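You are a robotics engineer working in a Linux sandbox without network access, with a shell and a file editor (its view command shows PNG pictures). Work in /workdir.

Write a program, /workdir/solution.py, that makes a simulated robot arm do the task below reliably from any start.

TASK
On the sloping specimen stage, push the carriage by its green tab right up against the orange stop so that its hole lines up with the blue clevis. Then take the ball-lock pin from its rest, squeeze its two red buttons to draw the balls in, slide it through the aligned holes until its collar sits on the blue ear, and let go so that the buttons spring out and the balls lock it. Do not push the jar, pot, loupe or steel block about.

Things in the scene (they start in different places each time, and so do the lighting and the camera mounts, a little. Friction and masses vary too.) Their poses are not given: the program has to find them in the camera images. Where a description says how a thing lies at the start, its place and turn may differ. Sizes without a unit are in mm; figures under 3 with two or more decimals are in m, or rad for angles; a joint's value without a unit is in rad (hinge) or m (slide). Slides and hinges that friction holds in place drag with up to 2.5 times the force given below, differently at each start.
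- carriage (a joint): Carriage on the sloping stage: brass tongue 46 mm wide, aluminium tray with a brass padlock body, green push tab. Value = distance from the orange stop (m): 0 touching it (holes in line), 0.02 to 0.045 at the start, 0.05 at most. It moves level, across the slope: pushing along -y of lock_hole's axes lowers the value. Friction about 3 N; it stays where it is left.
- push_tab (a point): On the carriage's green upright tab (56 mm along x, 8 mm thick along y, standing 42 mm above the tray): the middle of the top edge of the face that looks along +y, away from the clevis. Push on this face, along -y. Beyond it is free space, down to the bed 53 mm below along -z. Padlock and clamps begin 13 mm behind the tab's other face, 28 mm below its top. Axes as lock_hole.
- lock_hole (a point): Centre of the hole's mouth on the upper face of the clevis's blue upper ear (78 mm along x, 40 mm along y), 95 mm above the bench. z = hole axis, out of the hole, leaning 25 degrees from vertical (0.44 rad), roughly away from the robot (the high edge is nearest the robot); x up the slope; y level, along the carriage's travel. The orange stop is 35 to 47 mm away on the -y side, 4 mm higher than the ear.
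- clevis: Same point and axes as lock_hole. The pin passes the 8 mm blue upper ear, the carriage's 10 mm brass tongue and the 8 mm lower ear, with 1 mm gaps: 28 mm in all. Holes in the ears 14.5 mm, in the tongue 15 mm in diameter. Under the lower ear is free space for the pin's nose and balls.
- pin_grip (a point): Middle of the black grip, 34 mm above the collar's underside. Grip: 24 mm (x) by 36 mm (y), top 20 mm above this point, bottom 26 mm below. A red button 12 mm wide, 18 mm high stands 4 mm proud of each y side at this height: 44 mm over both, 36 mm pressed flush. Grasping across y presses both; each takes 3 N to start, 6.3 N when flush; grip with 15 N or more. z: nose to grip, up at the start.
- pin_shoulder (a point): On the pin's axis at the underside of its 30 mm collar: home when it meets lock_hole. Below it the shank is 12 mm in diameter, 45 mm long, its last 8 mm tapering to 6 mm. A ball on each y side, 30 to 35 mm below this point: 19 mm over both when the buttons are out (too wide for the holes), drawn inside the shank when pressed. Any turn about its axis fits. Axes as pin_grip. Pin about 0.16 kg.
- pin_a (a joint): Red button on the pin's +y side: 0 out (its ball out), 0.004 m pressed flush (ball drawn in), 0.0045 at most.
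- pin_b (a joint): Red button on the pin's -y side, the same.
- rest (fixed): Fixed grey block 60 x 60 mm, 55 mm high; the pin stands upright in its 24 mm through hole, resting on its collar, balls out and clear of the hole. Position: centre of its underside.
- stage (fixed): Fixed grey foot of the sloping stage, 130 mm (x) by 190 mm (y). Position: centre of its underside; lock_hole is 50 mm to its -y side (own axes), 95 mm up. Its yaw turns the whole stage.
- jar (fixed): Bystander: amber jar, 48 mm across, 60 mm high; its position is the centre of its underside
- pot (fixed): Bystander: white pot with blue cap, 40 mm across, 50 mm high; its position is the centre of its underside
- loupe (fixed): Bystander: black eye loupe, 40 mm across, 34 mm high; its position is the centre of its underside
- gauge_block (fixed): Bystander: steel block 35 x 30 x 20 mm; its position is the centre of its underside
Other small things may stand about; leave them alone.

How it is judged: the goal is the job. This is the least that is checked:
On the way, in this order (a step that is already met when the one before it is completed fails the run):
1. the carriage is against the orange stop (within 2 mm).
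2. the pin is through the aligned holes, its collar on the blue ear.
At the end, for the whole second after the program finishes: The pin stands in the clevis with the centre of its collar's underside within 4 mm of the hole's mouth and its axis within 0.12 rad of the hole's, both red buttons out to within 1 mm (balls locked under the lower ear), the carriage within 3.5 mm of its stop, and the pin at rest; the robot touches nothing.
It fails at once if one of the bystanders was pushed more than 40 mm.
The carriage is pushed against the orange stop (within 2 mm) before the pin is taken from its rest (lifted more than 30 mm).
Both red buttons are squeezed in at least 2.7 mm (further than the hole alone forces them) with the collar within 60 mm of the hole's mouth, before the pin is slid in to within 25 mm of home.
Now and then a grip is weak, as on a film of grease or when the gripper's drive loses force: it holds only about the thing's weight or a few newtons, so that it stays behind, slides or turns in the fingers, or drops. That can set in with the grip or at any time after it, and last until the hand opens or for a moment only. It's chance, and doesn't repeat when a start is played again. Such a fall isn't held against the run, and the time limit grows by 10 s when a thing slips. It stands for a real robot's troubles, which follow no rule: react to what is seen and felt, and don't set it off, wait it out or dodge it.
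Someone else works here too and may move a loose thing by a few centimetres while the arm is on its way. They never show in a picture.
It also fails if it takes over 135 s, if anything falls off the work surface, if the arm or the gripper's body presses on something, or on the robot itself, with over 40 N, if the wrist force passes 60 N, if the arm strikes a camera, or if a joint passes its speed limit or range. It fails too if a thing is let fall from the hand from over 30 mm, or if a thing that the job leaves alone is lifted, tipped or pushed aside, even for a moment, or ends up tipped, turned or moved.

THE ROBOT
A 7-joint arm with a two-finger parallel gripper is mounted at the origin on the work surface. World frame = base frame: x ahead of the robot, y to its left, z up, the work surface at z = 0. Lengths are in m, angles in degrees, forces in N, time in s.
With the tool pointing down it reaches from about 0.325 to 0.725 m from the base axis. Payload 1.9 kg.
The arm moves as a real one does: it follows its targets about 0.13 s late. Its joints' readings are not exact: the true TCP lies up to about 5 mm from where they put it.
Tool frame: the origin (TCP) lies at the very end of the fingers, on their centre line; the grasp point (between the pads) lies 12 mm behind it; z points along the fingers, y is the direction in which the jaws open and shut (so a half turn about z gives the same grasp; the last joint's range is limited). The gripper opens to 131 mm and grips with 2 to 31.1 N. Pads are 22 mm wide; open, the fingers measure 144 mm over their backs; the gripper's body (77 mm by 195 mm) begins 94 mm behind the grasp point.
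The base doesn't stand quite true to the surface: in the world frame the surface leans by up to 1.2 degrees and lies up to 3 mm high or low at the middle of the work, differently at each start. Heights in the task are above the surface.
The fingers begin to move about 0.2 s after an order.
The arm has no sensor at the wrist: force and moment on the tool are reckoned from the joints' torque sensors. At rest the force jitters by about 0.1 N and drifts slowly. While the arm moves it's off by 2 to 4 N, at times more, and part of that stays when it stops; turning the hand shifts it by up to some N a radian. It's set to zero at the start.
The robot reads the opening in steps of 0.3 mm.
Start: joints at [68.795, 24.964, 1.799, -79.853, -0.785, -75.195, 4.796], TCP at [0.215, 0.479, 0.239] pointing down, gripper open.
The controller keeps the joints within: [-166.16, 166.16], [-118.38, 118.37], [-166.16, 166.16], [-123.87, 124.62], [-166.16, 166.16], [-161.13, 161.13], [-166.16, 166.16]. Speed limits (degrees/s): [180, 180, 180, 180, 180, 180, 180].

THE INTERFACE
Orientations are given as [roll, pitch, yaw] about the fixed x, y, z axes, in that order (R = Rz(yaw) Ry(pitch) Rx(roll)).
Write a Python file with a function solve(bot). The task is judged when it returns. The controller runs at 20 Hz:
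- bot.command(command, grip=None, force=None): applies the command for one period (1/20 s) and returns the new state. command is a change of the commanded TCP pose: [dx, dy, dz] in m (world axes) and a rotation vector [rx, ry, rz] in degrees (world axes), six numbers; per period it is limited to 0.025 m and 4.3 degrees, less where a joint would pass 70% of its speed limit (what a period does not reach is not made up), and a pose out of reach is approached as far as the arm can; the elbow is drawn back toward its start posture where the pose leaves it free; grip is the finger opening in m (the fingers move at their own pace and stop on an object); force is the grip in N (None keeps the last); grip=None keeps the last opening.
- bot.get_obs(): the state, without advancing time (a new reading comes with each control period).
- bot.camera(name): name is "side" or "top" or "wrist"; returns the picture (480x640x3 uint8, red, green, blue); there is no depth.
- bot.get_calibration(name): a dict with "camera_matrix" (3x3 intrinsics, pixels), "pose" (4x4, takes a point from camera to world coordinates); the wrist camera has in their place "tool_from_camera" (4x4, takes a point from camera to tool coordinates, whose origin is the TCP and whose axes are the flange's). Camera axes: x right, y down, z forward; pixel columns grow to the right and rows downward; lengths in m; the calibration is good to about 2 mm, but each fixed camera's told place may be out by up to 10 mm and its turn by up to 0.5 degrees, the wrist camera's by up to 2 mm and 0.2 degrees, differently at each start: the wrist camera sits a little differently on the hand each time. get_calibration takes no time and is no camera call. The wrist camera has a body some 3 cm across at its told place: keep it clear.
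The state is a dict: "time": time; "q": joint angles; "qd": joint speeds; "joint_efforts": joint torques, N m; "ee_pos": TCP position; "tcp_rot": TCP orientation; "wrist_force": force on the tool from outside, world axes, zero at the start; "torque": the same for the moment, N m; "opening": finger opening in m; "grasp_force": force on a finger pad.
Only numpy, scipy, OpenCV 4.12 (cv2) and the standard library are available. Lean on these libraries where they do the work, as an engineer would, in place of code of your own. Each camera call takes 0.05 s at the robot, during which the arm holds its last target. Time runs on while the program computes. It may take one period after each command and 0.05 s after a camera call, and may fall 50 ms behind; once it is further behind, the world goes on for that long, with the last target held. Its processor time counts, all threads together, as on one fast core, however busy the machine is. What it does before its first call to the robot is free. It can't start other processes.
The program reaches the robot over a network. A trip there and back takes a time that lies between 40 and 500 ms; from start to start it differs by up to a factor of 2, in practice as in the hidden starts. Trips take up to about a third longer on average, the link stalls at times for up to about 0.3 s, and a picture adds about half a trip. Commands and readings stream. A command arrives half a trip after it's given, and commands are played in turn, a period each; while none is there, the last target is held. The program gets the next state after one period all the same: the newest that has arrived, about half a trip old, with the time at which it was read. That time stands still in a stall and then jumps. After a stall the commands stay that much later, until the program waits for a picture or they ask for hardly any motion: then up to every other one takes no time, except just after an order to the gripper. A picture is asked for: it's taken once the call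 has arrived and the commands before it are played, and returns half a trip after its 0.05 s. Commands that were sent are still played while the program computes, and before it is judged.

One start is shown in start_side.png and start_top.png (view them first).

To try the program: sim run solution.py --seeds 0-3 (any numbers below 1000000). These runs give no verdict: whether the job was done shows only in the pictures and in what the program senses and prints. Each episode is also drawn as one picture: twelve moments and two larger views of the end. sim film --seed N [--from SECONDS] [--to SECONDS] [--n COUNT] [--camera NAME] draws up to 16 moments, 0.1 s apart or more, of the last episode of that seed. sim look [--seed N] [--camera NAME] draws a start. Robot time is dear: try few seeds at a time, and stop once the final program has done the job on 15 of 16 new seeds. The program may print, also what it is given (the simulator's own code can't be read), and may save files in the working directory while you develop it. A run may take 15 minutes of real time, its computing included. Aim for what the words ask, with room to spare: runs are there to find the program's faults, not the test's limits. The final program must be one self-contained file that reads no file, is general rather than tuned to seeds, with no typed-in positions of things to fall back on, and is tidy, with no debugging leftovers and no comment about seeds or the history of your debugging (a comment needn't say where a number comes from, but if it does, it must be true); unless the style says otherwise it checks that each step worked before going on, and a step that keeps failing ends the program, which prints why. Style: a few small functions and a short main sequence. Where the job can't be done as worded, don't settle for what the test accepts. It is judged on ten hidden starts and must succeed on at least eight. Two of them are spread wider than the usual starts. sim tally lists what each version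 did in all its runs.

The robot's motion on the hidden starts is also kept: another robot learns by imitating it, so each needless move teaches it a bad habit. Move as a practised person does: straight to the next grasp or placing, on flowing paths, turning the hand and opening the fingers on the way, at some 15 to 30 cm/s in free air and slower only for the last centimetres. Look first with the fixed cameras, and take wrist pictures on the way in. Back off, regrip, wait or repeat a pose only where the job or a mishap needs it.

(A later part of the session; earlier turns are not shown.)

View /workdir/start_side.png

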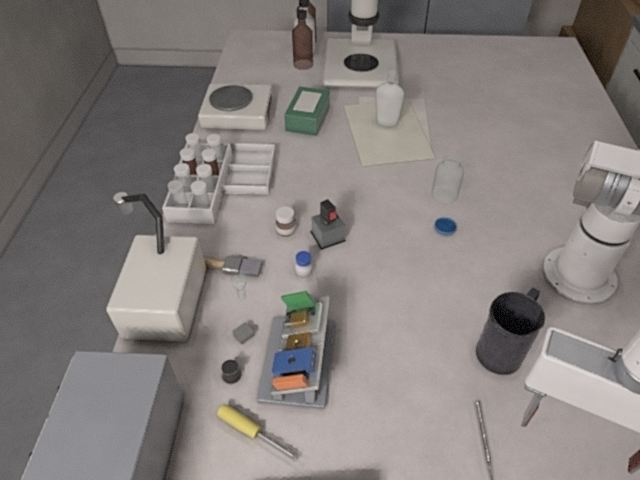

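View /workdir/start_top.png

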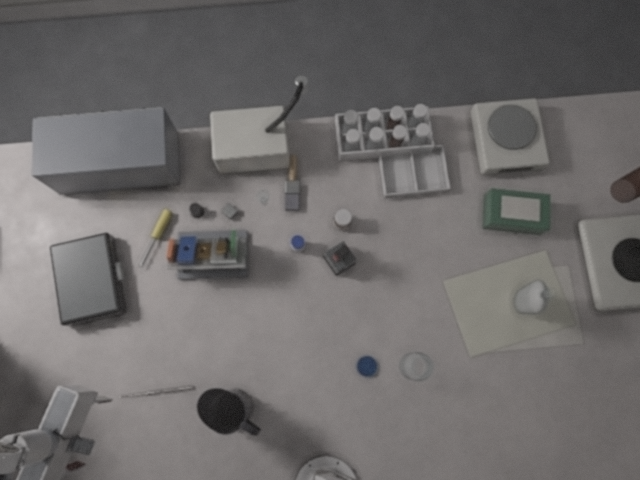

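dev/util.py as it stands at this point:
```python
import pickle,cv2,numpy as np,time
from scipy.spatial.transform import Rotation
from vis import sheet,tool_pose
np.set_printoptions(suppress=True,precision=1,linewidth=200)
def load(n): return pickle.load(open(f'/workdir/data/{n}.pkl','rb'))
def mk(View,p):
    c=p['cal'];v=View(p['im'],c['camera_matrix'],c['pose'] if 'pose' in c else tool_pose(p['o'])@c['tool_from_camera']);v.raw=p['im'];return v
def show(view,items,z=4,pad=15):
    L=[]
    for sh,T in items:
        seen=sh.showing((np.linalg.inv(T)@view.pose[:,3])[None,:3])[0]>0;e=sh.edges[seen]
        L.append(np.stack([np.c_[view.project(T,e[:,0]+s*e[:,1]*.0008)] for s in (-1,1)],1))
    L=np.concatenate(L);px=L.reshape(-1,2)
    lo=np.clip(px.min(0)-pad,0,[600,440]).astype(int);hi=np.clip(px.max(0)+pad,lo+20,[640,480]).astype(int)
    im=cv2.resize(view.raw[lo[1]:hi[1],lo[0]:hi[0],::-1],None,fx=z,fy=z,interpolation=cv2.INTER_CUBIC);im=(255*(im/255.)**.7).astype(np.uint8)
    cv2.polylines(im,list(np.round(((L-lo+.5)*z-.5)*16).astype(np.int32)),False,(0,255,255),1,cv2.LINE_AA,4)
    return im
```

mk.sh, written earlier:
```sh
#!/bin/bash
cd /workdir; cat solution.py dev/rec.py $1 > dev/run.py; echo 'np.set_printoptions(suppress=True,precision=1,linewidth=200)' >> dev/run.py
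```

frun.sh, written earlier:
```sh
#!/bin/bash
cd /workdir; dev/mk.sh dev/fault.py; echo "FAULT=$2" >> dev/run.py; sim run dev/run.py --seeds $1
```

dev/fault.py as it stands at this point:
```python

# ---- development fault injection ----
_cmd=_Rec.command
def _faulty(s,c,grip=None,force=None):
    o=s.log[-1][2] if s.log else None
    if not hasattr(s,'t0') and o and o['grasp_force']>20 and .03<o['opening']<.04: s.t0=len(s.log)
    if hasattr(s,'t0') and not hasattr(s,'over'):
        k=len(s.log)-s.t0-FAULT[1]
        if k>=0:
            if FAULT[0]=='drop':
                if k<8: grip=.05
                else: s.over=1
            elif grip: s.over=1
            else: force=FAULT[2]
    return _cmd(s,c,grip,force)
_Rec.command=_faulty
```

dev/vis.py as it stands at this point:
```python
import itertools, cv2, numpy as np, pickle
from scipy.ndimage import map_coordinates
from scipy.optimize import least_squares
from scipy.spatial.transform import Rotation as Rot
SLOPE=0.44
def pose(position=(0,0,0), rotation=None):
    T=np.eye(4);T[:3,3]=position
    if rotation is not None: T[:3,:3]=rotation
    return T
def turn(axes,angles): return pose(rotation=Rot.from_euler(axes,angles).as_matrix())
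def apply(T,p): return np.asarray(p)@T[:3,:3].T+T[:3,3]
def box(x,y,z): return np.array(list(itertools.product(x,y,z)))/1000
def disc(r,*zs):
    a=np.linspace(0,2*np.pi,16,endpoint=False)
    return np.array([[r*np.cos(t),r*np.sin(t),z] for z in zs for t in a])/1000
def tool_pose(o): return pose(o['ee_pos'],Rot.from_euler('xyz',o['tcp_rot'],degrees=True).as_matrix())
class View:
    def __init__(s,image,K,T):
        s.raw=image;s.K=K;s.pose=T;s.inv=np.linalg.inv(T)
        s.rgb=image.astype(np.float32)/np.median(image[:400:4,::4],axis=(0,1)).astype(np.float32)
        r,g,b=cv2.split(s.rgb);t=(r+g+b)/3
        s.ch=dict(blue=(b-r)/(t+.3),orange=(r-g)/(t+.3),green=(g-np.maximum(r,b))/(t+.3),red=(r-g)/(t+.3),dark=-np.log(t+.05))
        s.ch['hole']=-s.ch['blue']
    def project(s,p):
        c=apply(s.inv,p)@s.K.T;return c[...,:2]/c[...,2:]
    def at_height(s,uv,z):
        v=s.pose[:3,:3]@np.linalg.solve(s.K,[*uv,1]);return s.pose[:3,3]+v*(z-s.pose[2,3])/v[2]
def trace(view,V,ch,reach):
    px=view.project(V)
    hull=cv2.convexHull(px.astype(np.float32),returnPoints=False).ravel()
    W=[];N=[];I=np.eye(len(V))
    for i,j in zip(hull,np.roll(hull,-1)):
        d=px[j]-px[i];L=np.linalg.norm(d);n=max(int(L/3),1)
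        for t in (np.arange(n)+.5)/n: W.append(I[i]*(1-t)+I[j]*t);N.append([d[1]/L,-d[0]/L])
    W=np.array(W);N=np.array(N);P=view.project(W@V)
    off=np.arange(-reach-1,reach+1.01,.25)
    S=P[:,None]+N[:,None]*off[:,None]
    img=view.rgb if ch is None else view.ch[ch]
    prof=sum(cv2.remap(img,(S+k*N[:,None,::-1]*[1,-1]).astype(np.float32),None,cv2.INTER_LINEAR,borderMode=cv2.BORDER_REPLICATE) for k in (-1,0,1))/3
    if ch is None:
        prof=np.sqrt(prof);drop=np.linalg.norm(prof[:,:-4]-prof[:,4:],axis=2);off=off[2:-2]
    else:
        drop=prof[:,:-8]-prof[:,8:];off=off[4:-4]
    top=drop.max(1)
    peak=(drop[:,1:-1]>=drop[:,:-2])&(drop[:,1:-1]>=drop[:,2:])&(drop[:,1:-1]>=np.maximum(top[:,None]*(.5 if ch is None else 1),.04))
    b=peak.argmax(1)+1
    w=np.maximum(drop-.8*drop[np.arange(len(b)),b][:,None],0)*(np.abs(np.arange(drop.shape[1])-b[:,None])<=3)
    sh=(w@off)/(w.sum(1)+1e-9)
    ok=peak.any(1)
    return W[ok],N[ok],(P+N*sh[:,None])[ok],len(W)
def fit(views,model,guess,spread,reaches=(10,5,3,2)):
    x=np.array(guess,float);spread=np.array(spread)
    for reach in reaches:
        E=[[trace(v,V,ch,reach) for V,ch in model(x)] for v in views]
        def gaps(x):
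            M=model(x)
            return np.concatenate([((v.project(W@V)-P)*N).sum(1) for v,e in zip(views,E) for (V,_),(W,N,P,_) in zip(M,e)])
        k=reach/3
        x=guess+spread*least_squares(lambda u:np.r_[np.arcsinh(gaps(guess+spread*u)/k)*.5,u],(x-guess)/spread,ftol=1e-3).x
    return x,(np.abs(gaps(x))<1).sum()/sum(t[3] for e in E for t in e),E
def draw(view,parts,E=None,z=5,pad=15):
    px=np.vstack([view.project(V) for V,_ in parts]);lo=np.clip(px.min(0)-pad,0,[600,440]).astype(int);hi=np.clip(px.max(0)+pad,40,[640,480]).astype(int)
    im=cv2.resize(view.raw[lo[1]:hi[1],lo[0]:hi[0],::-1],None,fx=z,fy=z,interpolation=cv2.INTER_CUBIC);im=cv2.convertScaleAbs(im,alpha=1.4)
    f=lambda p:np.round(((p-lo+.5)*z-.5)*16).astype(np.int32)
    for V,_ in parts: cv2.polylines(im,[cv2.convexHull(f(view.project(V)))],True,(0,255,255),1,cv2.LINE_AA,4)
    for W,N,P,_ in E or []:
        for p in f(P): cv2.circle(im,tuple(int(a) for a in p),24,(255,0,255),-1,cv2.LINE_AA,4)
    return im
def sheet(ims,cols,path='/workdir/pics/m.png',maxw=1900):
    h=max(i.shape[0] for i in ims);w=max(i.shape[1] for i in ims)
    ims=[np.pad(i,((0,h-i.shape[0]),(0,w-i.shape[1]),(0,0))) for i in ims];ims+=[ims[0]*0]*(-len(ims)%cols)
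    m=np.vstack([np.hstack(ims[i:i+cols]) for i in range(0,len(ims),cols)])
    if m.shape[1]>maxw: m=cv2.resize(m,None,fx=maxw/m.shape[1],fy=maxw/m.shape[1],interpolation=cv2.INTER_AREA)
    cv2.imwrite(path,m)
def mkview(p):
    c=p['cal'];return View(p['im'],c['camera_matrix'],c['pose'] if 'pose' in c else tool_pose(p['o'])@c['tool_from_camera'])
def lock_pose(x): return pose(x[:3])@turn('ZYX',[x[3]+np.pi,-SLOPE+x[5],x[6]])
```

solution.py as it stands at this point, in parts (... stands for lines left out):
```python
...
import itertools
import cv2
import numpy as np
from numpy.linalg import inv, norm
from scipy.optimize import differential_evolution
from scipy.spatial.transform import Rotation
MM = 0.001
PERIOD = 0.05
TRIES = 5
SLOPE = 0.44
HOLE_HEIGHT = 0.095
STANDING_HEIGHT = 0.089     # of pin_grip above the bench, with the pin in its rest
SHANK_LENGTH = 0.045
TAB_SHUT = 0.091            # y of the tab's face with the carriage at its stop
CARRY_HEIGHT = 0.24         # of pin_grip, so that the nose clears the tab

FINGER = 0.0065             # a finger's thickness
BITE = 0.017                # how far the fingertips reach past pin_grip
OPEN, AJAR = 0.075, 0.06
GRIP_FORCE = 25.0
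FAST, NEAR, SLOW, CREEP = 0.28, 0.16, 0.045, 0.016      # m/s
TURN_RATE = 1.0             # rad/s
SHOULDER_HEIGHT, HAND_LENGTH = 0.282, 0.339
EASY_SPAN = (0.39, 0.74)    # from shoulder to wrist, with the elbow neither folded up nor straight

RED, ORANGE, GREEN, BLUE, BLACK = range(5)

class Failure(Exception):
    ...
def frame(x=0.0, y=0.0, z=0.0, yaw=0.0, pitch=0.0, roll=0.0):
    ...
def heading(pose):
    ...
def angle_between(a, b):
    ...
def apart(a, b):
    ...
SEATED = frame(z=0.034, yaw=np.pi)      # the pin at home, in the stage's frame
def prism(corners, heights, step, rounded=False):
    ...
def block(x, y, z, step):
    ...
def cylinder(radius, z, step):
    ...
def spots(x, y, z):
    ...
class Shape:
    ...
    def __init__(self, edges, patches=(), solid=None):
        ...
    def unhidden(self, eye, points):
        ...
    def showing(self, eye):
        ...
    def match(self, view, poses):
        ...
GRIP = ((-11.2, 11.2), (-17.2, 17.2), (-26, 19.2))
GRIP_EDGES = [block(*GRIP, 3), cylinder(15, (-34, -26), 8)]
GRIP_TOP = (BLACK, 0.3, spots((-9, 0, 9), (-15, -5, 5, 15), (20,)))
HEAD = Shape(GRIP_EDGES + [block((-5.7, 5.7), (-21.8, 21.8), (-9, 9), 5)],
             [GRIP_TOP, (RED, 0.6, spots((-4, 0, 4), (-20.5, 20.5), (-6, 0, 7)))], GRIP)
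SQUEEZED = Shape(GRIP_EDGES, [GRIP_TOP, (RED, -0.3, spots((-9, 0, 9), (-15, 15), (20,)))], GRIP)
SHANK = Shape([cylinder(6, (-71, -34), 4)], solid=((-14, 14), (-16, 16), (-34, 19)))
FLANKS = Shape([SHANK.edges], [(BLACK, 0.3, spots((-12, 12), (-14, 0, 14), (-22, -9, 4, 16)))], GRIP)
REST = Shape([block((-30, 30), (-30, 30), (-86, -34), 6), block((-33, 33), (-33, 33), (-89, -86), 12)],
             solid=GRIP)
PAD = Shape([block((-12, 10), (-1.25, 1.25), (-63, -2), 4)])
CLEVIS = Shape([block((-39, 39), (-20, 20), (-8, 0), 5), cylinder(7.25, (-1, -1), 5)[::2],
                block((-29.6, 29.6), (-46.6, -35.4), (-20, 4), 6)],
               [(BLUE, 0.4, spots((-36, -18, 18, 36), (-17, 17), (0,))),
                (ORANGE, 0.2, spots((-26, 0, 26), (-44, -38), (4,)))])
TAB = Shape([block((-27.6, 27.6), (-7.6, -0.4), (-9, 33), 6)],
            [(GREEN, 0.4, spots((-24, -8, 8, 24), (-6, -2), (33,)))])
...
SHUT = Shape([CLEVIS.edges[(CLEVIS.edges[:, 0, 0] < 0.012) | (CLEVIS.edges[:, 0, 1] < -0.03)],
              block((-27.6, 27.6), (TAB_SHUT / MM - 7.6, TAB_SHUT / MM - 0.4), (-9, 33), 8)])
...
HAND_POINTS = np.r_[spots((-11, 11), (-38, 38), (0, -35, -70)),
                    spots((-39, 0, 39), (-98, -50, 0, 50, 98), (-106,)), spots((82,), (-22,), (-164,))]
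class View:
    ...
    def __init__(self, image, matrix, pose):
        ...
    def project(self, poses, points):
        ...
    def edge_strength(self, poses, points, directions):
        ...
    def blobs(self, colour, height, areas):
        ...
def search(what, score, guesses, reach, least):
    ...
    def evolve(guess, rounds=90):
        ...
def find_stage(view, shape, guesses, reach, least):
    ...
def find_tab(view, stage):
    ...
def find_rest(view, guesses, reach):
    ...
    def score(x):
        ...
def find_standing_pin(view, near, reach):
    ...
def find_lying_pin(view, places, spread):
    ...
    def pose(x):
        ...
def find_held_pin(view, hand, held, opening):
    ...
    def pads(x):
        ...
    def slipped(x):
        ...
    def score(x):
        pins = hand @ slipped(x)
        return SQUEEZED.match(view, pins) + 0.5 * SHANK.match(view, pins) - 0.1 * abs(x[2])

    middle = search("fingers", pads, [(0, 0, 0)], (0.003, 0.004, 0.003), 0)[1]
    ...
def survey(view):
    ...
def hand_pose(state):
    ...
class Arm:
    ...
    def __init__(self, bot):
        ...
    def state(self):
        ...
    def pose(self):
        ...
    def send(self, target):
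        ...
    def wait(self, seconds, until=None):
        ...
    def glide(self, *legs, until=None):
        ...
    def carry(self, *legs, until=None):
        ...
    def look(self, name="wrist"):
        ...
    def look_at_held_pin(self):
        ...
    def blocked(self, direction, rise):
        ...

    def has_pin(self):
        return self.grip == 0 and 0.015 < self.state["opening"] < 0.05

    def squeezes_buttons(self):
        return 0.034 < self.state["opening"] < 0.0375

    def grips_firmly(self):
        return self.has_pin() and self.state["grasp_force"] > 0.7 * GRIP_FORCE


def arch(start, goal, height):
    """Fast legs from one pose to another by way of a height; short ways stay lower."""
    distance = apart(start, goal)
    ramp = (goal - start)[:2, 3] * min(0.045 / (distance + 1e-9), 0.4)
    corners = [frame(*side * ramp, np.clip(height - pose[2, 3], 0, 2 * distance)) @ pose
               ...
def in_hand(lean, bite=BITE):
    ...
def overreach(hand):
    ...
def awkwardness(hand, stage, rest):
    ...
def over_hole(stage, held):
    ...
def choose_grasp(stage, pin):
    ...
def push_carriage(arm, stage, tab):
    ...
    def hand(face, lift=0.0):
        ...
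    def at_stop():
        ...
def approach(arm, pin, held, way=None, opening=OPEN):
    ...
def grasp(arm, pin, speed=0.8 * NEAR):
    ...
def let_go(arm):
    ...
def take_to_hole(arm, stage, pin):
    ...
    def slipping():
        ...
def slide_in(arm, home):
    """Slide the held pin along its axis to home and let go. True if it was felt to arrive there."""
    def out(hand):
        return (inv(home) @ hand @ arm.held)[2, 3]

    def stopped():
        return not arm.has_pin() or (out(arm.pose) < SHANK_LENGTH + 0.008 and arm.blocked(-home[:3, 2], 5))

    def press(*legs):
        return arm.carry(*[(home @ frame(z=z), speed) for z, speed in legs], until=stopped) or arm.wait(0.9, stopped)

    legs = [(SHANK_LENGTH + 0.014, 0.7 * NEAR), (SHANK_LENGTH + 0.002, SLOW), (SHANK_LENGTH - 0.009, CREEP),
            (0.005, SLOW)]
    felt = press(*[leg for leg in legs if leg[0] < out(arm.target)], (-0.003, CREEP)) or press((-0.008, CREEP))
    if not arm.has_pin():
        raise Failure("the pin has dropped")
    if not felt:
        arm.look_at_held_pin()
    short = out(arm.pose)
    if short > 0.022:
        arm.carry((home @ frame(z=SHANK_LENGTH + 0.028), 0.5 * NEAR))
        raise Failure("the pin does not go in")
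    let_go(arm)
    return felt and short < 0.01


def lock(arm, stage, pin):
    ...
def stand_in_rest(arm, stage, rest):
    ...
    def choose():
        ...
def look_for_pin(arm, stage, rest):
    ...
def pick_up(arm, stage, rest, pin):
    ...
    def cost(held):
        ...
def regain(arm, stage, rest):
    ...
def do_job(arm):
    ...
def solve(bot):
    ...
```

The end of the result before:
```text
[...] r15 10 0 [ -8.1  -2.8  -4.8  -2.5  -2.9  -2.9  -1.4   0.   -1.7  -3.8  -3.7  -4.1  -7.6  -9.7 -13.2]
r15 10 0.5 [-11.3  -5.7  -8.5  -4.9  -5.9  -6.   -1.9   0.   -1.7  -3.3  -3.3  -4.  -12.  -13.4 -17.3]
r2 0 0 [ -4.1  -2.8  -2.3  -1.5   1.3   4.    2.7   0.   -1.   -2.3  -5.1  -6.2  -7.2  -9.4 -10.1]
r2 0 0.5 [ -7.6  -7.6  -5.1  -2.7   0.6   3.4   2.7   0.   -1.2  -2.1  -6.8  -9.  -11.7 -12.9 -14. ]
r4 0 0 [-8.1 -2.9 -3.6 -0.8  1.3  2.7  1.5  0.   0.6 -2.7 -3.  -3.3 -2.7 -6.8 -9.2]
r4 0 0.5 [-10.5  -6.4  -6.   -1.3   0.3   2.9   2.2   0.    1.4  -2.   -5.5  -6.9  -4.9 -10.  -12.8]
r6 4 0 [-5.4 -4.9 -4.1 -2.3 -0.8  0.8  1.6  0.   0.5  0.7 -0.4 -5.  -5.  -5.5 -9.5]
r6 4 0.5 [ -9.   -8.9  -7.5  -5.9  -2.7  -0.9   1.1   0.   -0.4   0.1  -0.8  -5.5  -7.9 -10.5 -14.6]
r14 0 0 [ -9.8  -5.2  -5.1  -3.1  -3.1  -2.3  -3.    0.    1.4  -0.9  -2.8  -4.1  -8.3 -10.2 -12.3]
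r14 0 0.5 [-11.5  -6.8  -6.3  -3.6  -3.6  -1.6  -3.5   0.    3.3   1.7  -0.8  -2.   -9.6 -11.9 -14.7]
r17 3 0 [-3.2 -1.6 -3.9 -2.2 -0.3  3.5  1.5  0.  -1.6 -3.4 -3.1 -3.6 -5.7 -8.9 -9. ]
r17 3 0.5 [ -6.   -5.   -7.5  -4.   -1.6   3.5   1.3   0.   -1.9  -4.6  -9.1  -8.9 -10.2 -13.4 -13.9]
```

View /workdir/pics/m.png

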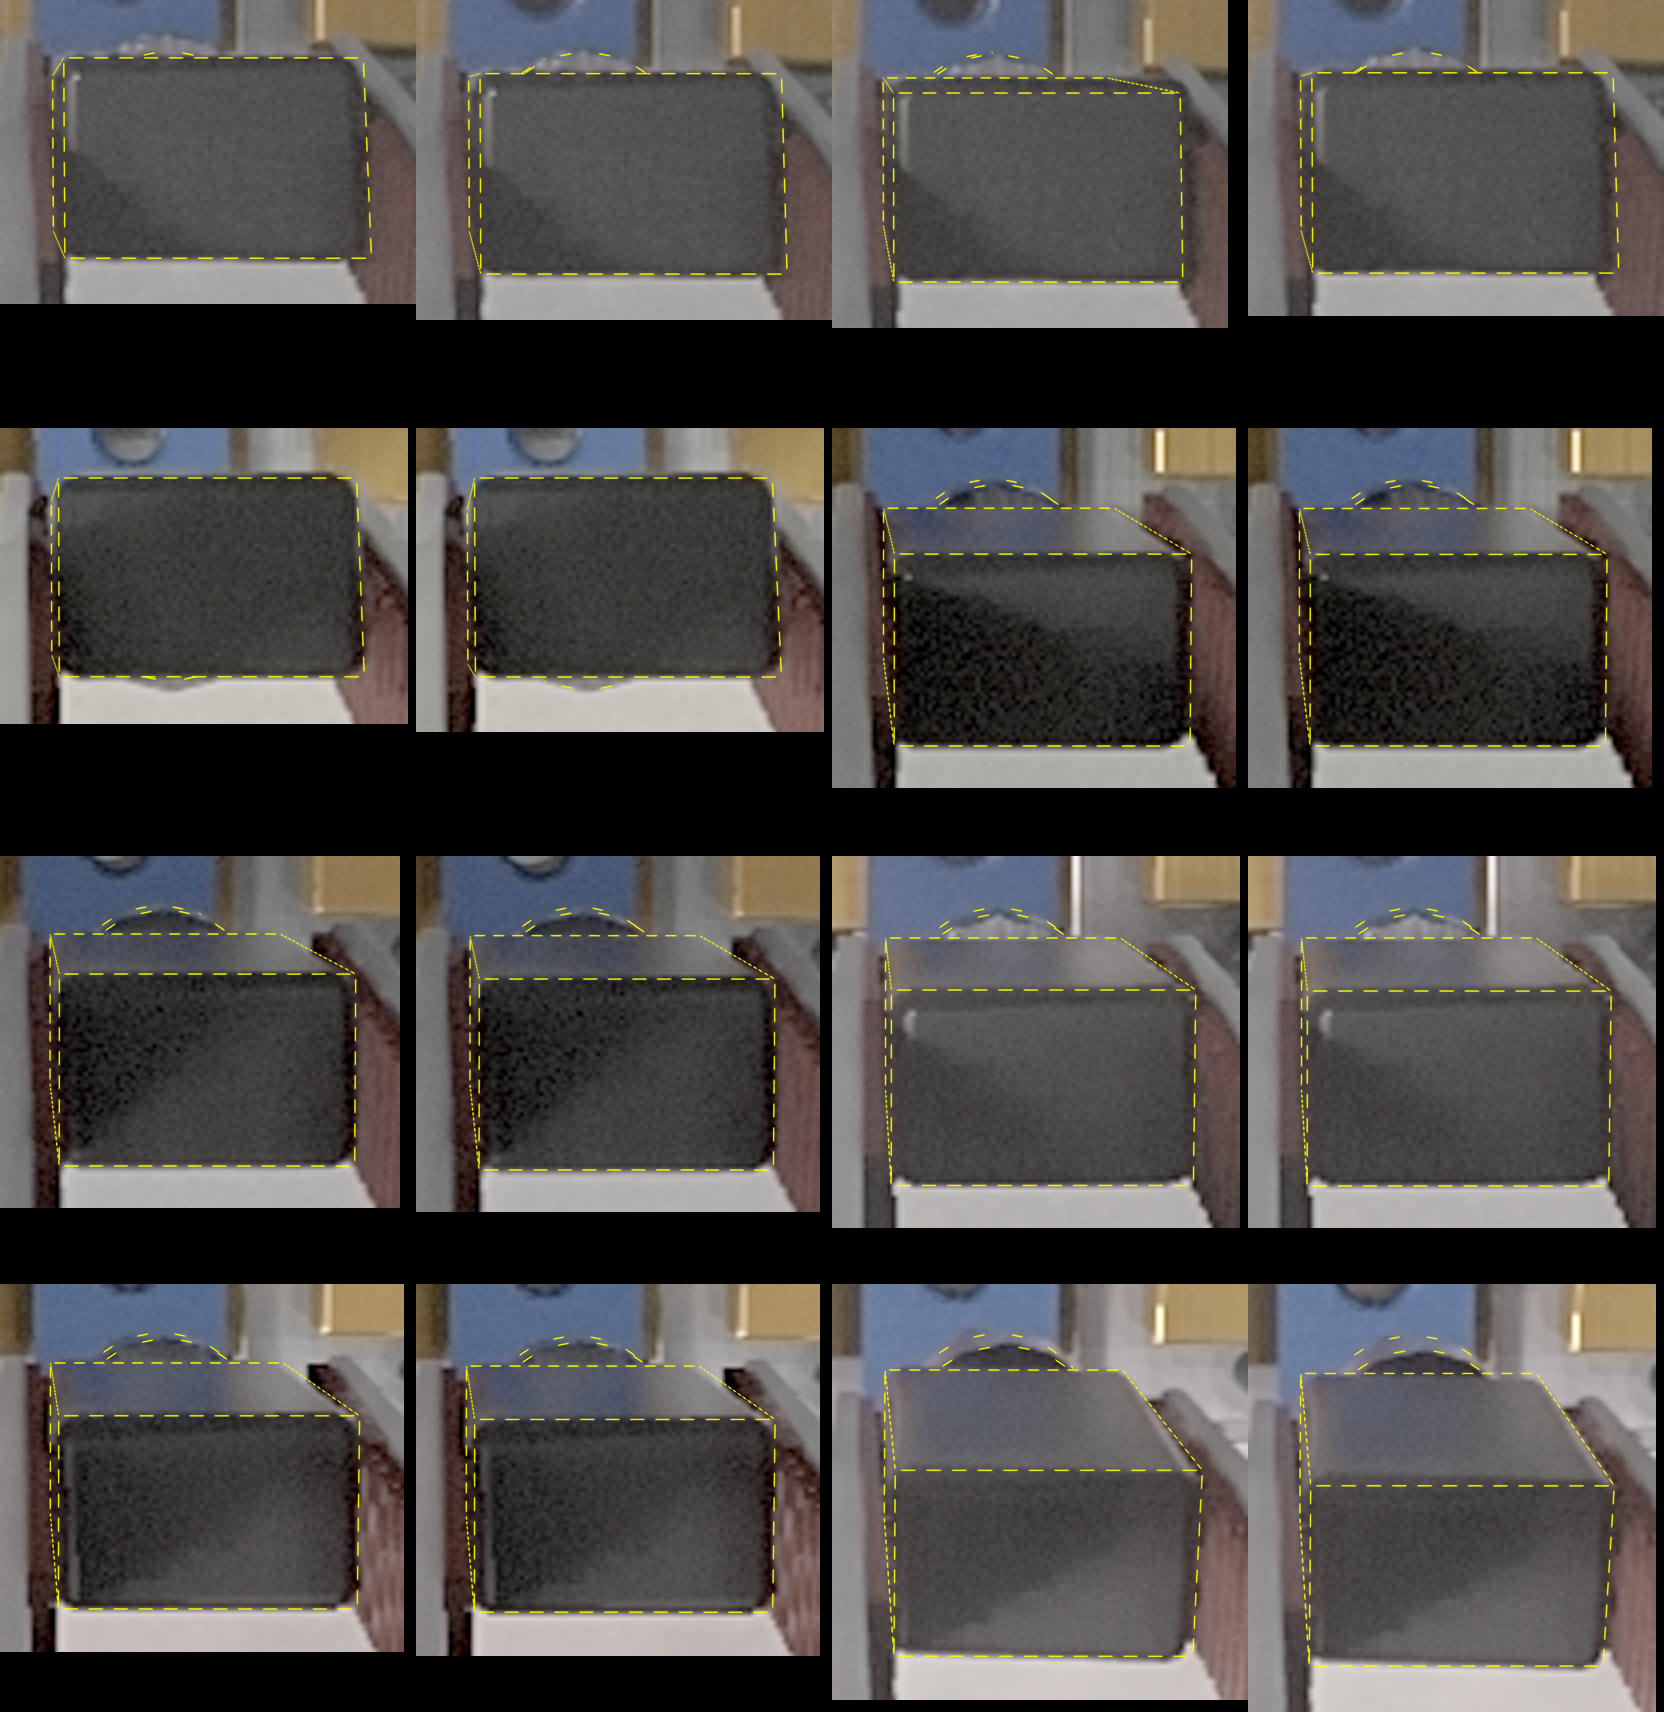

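```bash
cd /workdir; python3 - <<'E'
s=open('solution.py').read()
s=s.replace('''        pins = hand @ slipped(x)
        return SQUEEZED.match(view, pins) + 0.5 * SHANK.match(view, pins) - 0.1 * abs(x[2])
''','''        pins = hand @ slipped(x)
        doubt = np.minimum(30 * x[2] ** 2, 0.05)    # a turn shows poorly, so it needs clear evidence
        return SQUEEZED.match(view, pins) + 0.5 * SHANK.match(view, pins) - doubt
''')
s=s.replace("GRIP_FORCE = 25.0","GRIP_FORCE = 22.0").replace("0.045, 0.016 ","0.045, 0.014 ")
s=s.replace("(SHANK_LENGTH + 0.002, SLOW), (SHANK_LENGTH - 0.009, CREEP)","(SHANK_LENGTH + 0.003, SLOW), (SHANK_LENGTH - 0.01, CREEP)")
s=s.replace('''    def grips_firmly(self):
        return self.has_pin() and self.state["grasp_force"] > 0.7 * GRIP_FORCE
''','''    def grips_firmly(self):
        """Whether the fingers press hard on the pin, but for a brief dip."""
        return self.has_pin() and max(state["grasp_force"] for state in self.states[-7:]) > 0.7 * GRIP_FORCE
''')
open('solution.py','w').write(s)
E
sed -i "s/o\['grasp_force'\]>20/o['grasp_force']>18/" dev/fault.py; sed -i "s/\['grasp_force'\]>20/['grasp_force']>18/" dev/t7.py
dev/frun.sh 14 "('weak',22,6.5)" | grep -v drawn; dev/frun.sh 22-23 "('drop',25)" | grep -v drawn
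```

```text
seed 14: ran (23.78 s, 0.89 s of it while the program computed)
  peaks (forces smoothed over 0.04 s; joint_speed as a share of its limit): {'wrist_N': 16.82, 'joint_speed': 0.45}
  printed:
    log r18
    The pin is locked.
1 run
seed 22: stopped at 60.21 s: the force at the wrist passed 60 N (60.21 s, 5.37 s of it while the program computed)
  peaks (forces smoothed over 0.04 s; joint_speed as a share of its limit): {'wrist_N': 60.33, 'joint_speed': 0.7}
  printed:
    log r20
    Try 1: the grip gave way.
    Try 2: the pin has dropped.
    Try 3: cannot see the pin.
    Try 4: cannot see the pin.
seed 23: stopped at 42.73 s: the arm or the gripper's body pressed on something with over 40 N (arm wrist2 on carriage_c13) (42.73 s, 3.58 s of it while the program computed)
  peaks (forces smoothed over 0.04 s; joint_speed as a share of its limit): {'wrist_N': 27.07, 'joint_speed': 0.7}
  printed:
    log r19
    Try 1: the grip gave way.
    Try 2: the pin has dropped.
    Try 3: the pin does not go in.
2 run
```

```bash
cd /workdir/dev; cat > pics.py <<'E'
from util import *
import sys
d=load(sys.argv[1]);ims=[]
for p in d['pics'][int(sys.argv[2]):]:
    im=p['im'][...,::-1].copy();o=p['o'];cv2.putText(im,f"{o['time']:.1f}",(5,25),0,.9,(0,255,255),2);ims.append(im)
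    print(o['time'],o['ee_pos']*1e3,o['tcp_rot'],o['q'],o['opening'])
sheet(ims,3,sys.argv[3] if len(sys.argv)>3 else '/workdir/pics/m.png')
E
python3 pics.py r20 3; python3 pics.py r19 3 /workdir/pics/m1.png; ls -t ../pics | head -5
```

View /workdir/pics/m.png

View /workdir/pics/m1.png

```text
17.775 [533.9  43.8 220.3] [-180.    -0.     4.7] [  7.1  26.9   2.5 -79.9  -1.2 -73.2   5. ] 0.075076
20.6917 [521.6 -19.2 214. ] [149.9   5.1 -43. ] [  11.9   48.2   -2.8  -54.   -12.4 -104.7   50.9] 0.075076
21.9083 [521.5 -19.5 214. ] [149.9   5.1 -43. ] [  11.6   48.    -2.   -54.2  -12.9 -104.8   51.2] 0.075076
23.0417 [521.5 -19.4 213.9] [149.9   5.1 -43. ] [  11.6   48.    -2.   -54.3  -12.9 -104.8   51.2] 0.075076
27.075 [652.4  15.5  73.9] [170.7  21.7 -21. ] [ -10.7   78.2  100.9  -19.2  -93.3 -128.1   29.5] 0.060006
40.8083 [603.  163.9 163.8] [178.1 -59.3  -9. ] [  42.9   34.3  -17.6 -123.6 -129.7  -35.9  166. ] 0.03288
48.925 [643.4 195.6 162.4] [177.8  -1.7 -10. ] [  7.8  44.4  28.6 -60.2 -22.6 -80.   43.2] 0.075076
50.2917 [644.6 195.7 162.6] [177.9  -1.7  -9.9] [  9.4  44.7  25.4 -59.1 -20.6 -79.7  41.9] 0.075076
53.9 [725.1 203.   96.3] [174.7   3.   -1.4] [   5.4   74.5   98.7  -18.9  -96.8 -112.4   25. ] 0.060006
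17.4 [527.4  72.9 220.8] [180.   -0.1   7.9] [  7.1  25.4   7.3 -81.8  -3.3 -72.9   6.8] 0.075076
22.15 [671.9  85.7  94.5] [179.   15.  -30.7] [   2.5   65.3   16.9  -27.6   -6.2 -100.1   41.4] 0.060006
34.0083 [601.6 -81.4 178. ] [-180.   -64.   -42.5] [  35.1   40.1  -27.1 -121.5 -111.3  -39.   165.7] 0.035894
39.6417 [616.3 -81.3 184.1] [177.4 -66.3 -41.3] [  14.1   34.6    1.9 -123.6 -109.5  -58.1  156. ] 0.035894
m1.png
m.png
film_26_23.png
film_26_22.png
film_24_14.png
```

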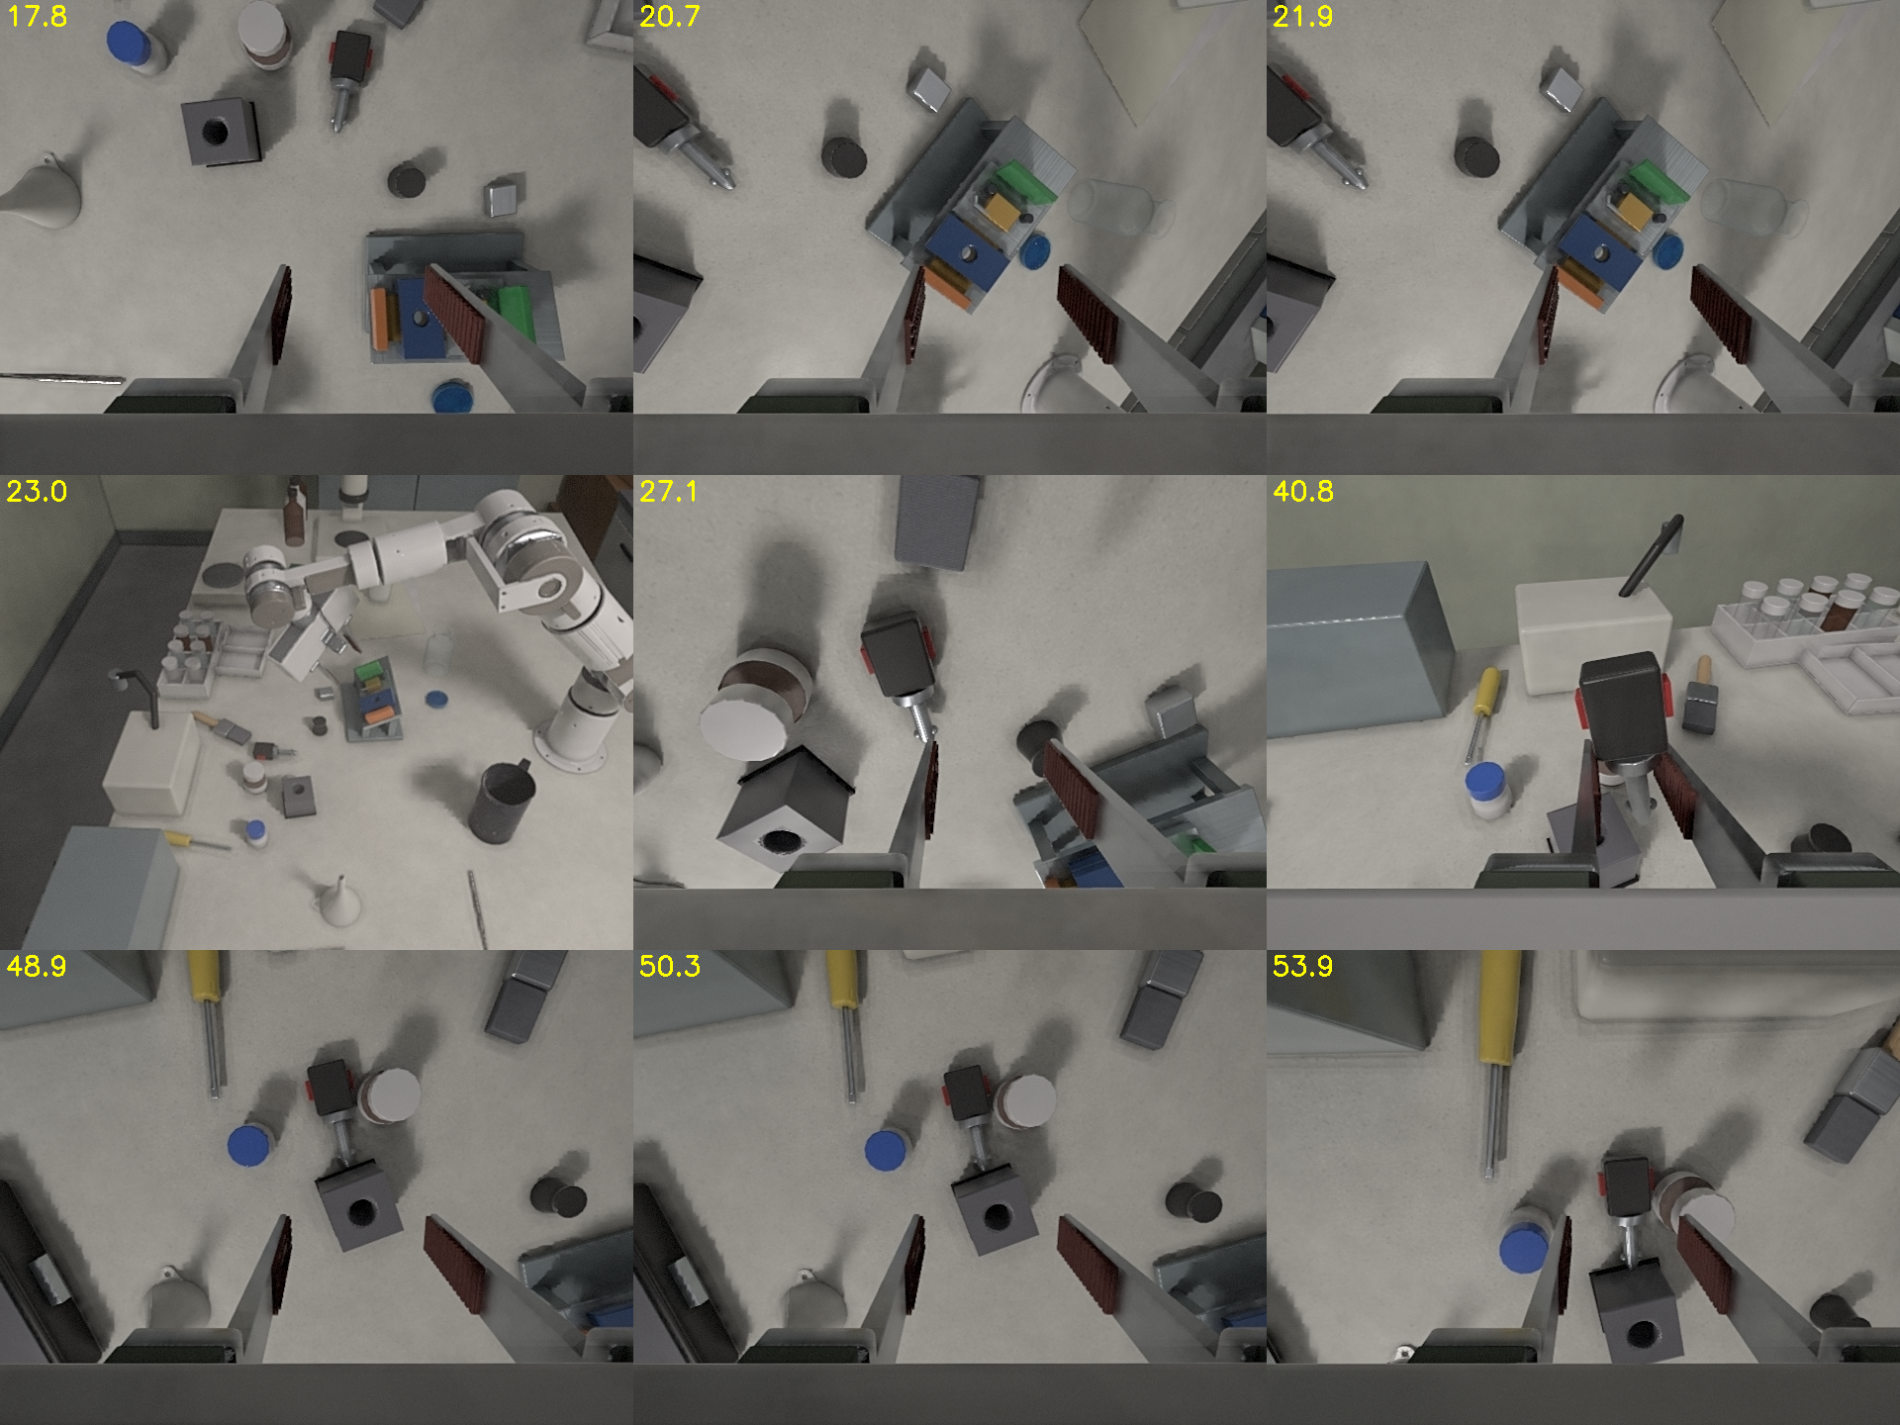

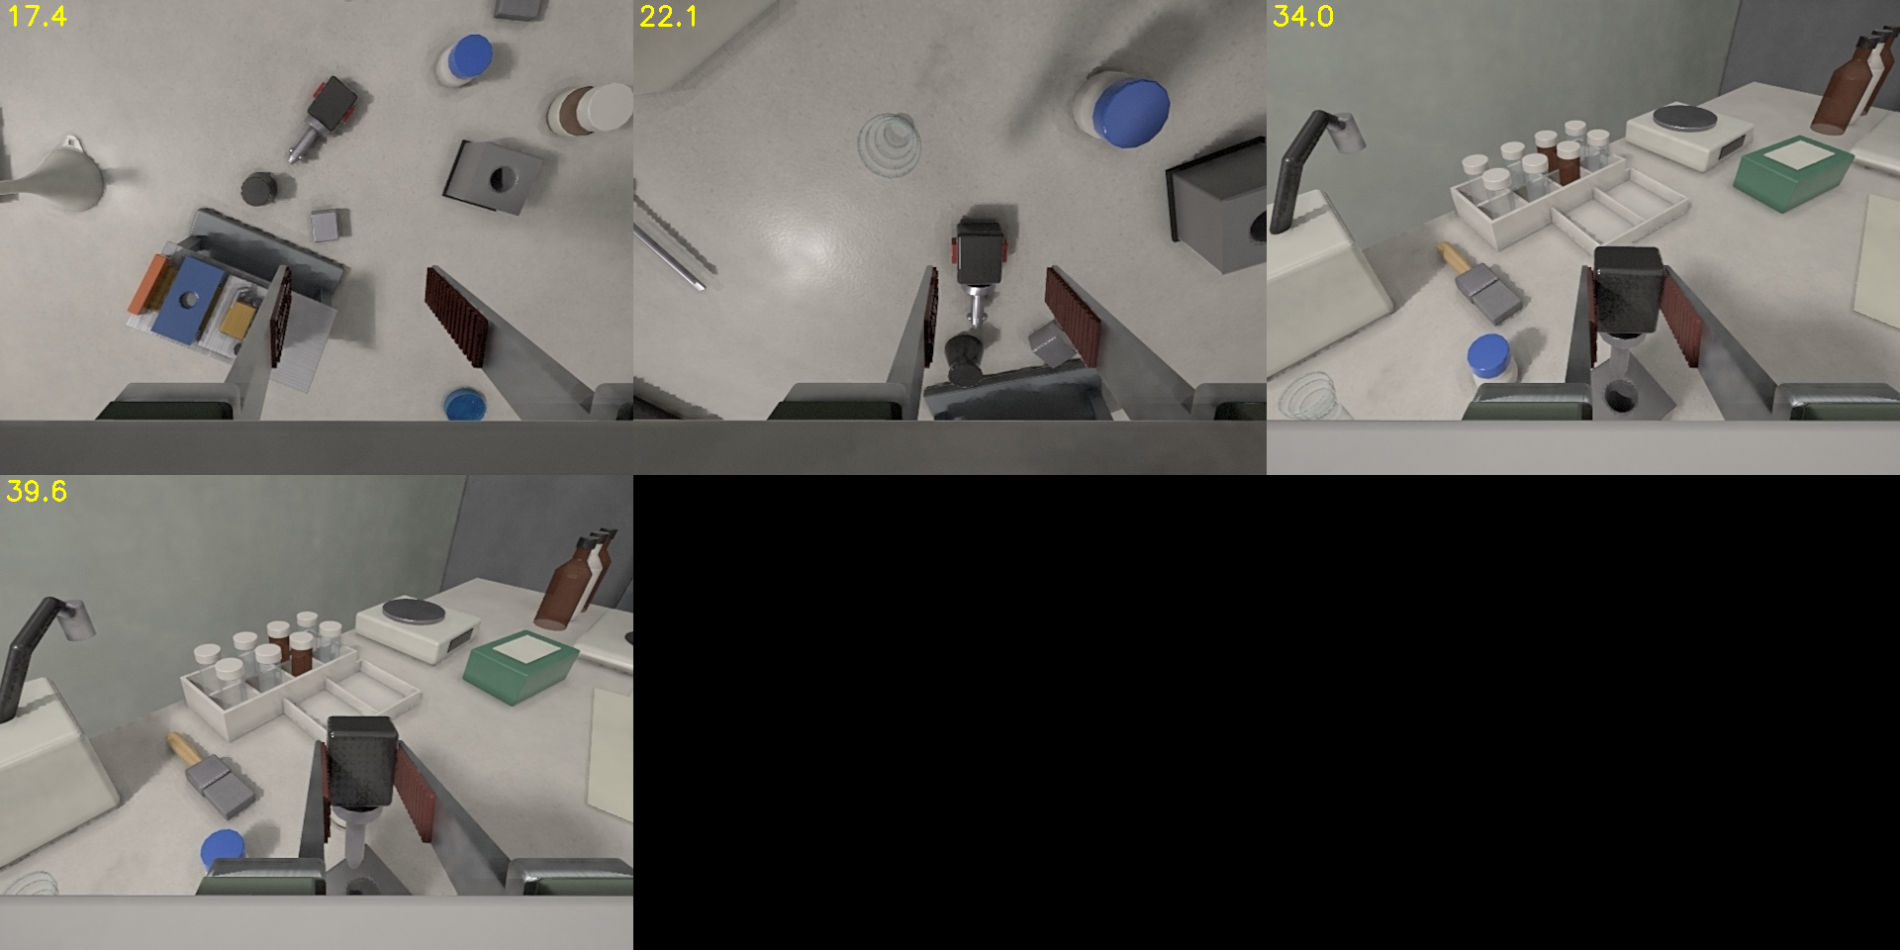

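```bash
cd /workdir; cp solution.py dev/v2.py; cat > dev/exp.py <<'E'
def do_job(arm):
    global GRIP_FORCE
    stage, tab, rest = survey(arm.look("side"))
    view = approach(arm, rest, in_hand(0), [(frame(z=.1)@rest@inv(in_hand(0)),FAST)])
    rest = find_rest(view, [(*rest[:3, 3], heading(rest), 0)], (0.04, 0.04, 0.018, 0.5, np.pi / 4))
    grasp(arm, rest)
    up=frame(z=.03)@rest
    top=frame(z=.055)@rest
    arm.carry((top,NEAR));H0=arm.held
    def rep(t):
        arm.look_at_held_pin();p=arm.pose@arm.held
        print(t,'open',arm.state['opening'],arm.state['grasp_force'],'held',arm.held[:3,3]*1e3,'pin from vertical',np.degrees(np.arccos(p[2,2])),'hand',np.degrees(np.arccos(-arm.pose[2,2])))
    rep('start')
    for f,a in ((4,.5),(2,.5),(2,.7)):
        GRIP_FORCE=f
        arm.glide((top@frame(pitch=-a)@inv(H0),SLOW));arm.wait(.5);rep((f,a))
E
dev/mk.sh dev/exp.py; sim run dev/run.py --seeds 6 | grep -v drawn;  sim run dev/run.py --seeds 23 | grep -v drawn; cd dev; python3 pics.py r21 2 >/dev/null; python3 pics.py r22 2 ../pics/m1.png > /dev/null
```

View /workdir/pics/m.png

```text
seed 6: ran (16.66 s, 1.18 s of it while the program computed)
  peaks (forces smoothed over 0.04 s; joint_speed as a share of its limit): {'wrist_N': 3.51, 'joint_speed': 0.47}
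  printed:
    log r21
    start open 0.035894 21.994798332452774 held [ -1.6   0.8 -16.9] pin from vertical 0.45136527745596944 hand 0.037229089172192115
    (4, 0.5) open 0.040826 3.999997526407242 held [ -1.1   0.4 -17.4] pin from vertical 26.942708674865393 hand 28.65226602057282
    (2, 0.5) open 0.044114 2.0003599673509598 held [ -2.1   0.5 -15.9] pin from vertical 25.925301735744725 hand 28.66725648294548
    (2, 0.7) open 0.044114 1.9999852403998375 held [ -2.    0.5 -16.2] pin from vertical 37.22467406713303 hand 40.12469218785953
    The pin is locked.
1 run
seed 23: ran (17.5 s, 1.06 s of it while the program computed)
  peaks (forces smoothed over 0.04 s; joint_speed as a share of its limit): {'wrist_N': 2.7, 'joint_speed': 0.48}
  printed:
    log r22
    start open 0.035894 21.945506259799004 held [ -2.7   0.2 -13.8] pin from vertical 0.016704113958203242 hand 0.009635673156244785
    (4, 0.5) open 0.040826 3.99932898581028 held [ -2.6  -0.1 -13.4] pin from vertical 28.16139841274711 hand 28.652168656456567
    (2, 0.5) open 0.04384 2.000225856900215 held [ -3.9  -0.1 -12. ] pin from vertical 26.823606133948044 hand 28.65171993018278
    (2, 0.7) open 0.04384 1.9999749585986137 held [ -4.3  -0.1 -11.3] pin from vertical 37.56484717419831 hand 40.10288883450711
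    The pin is locked.
1 run
```

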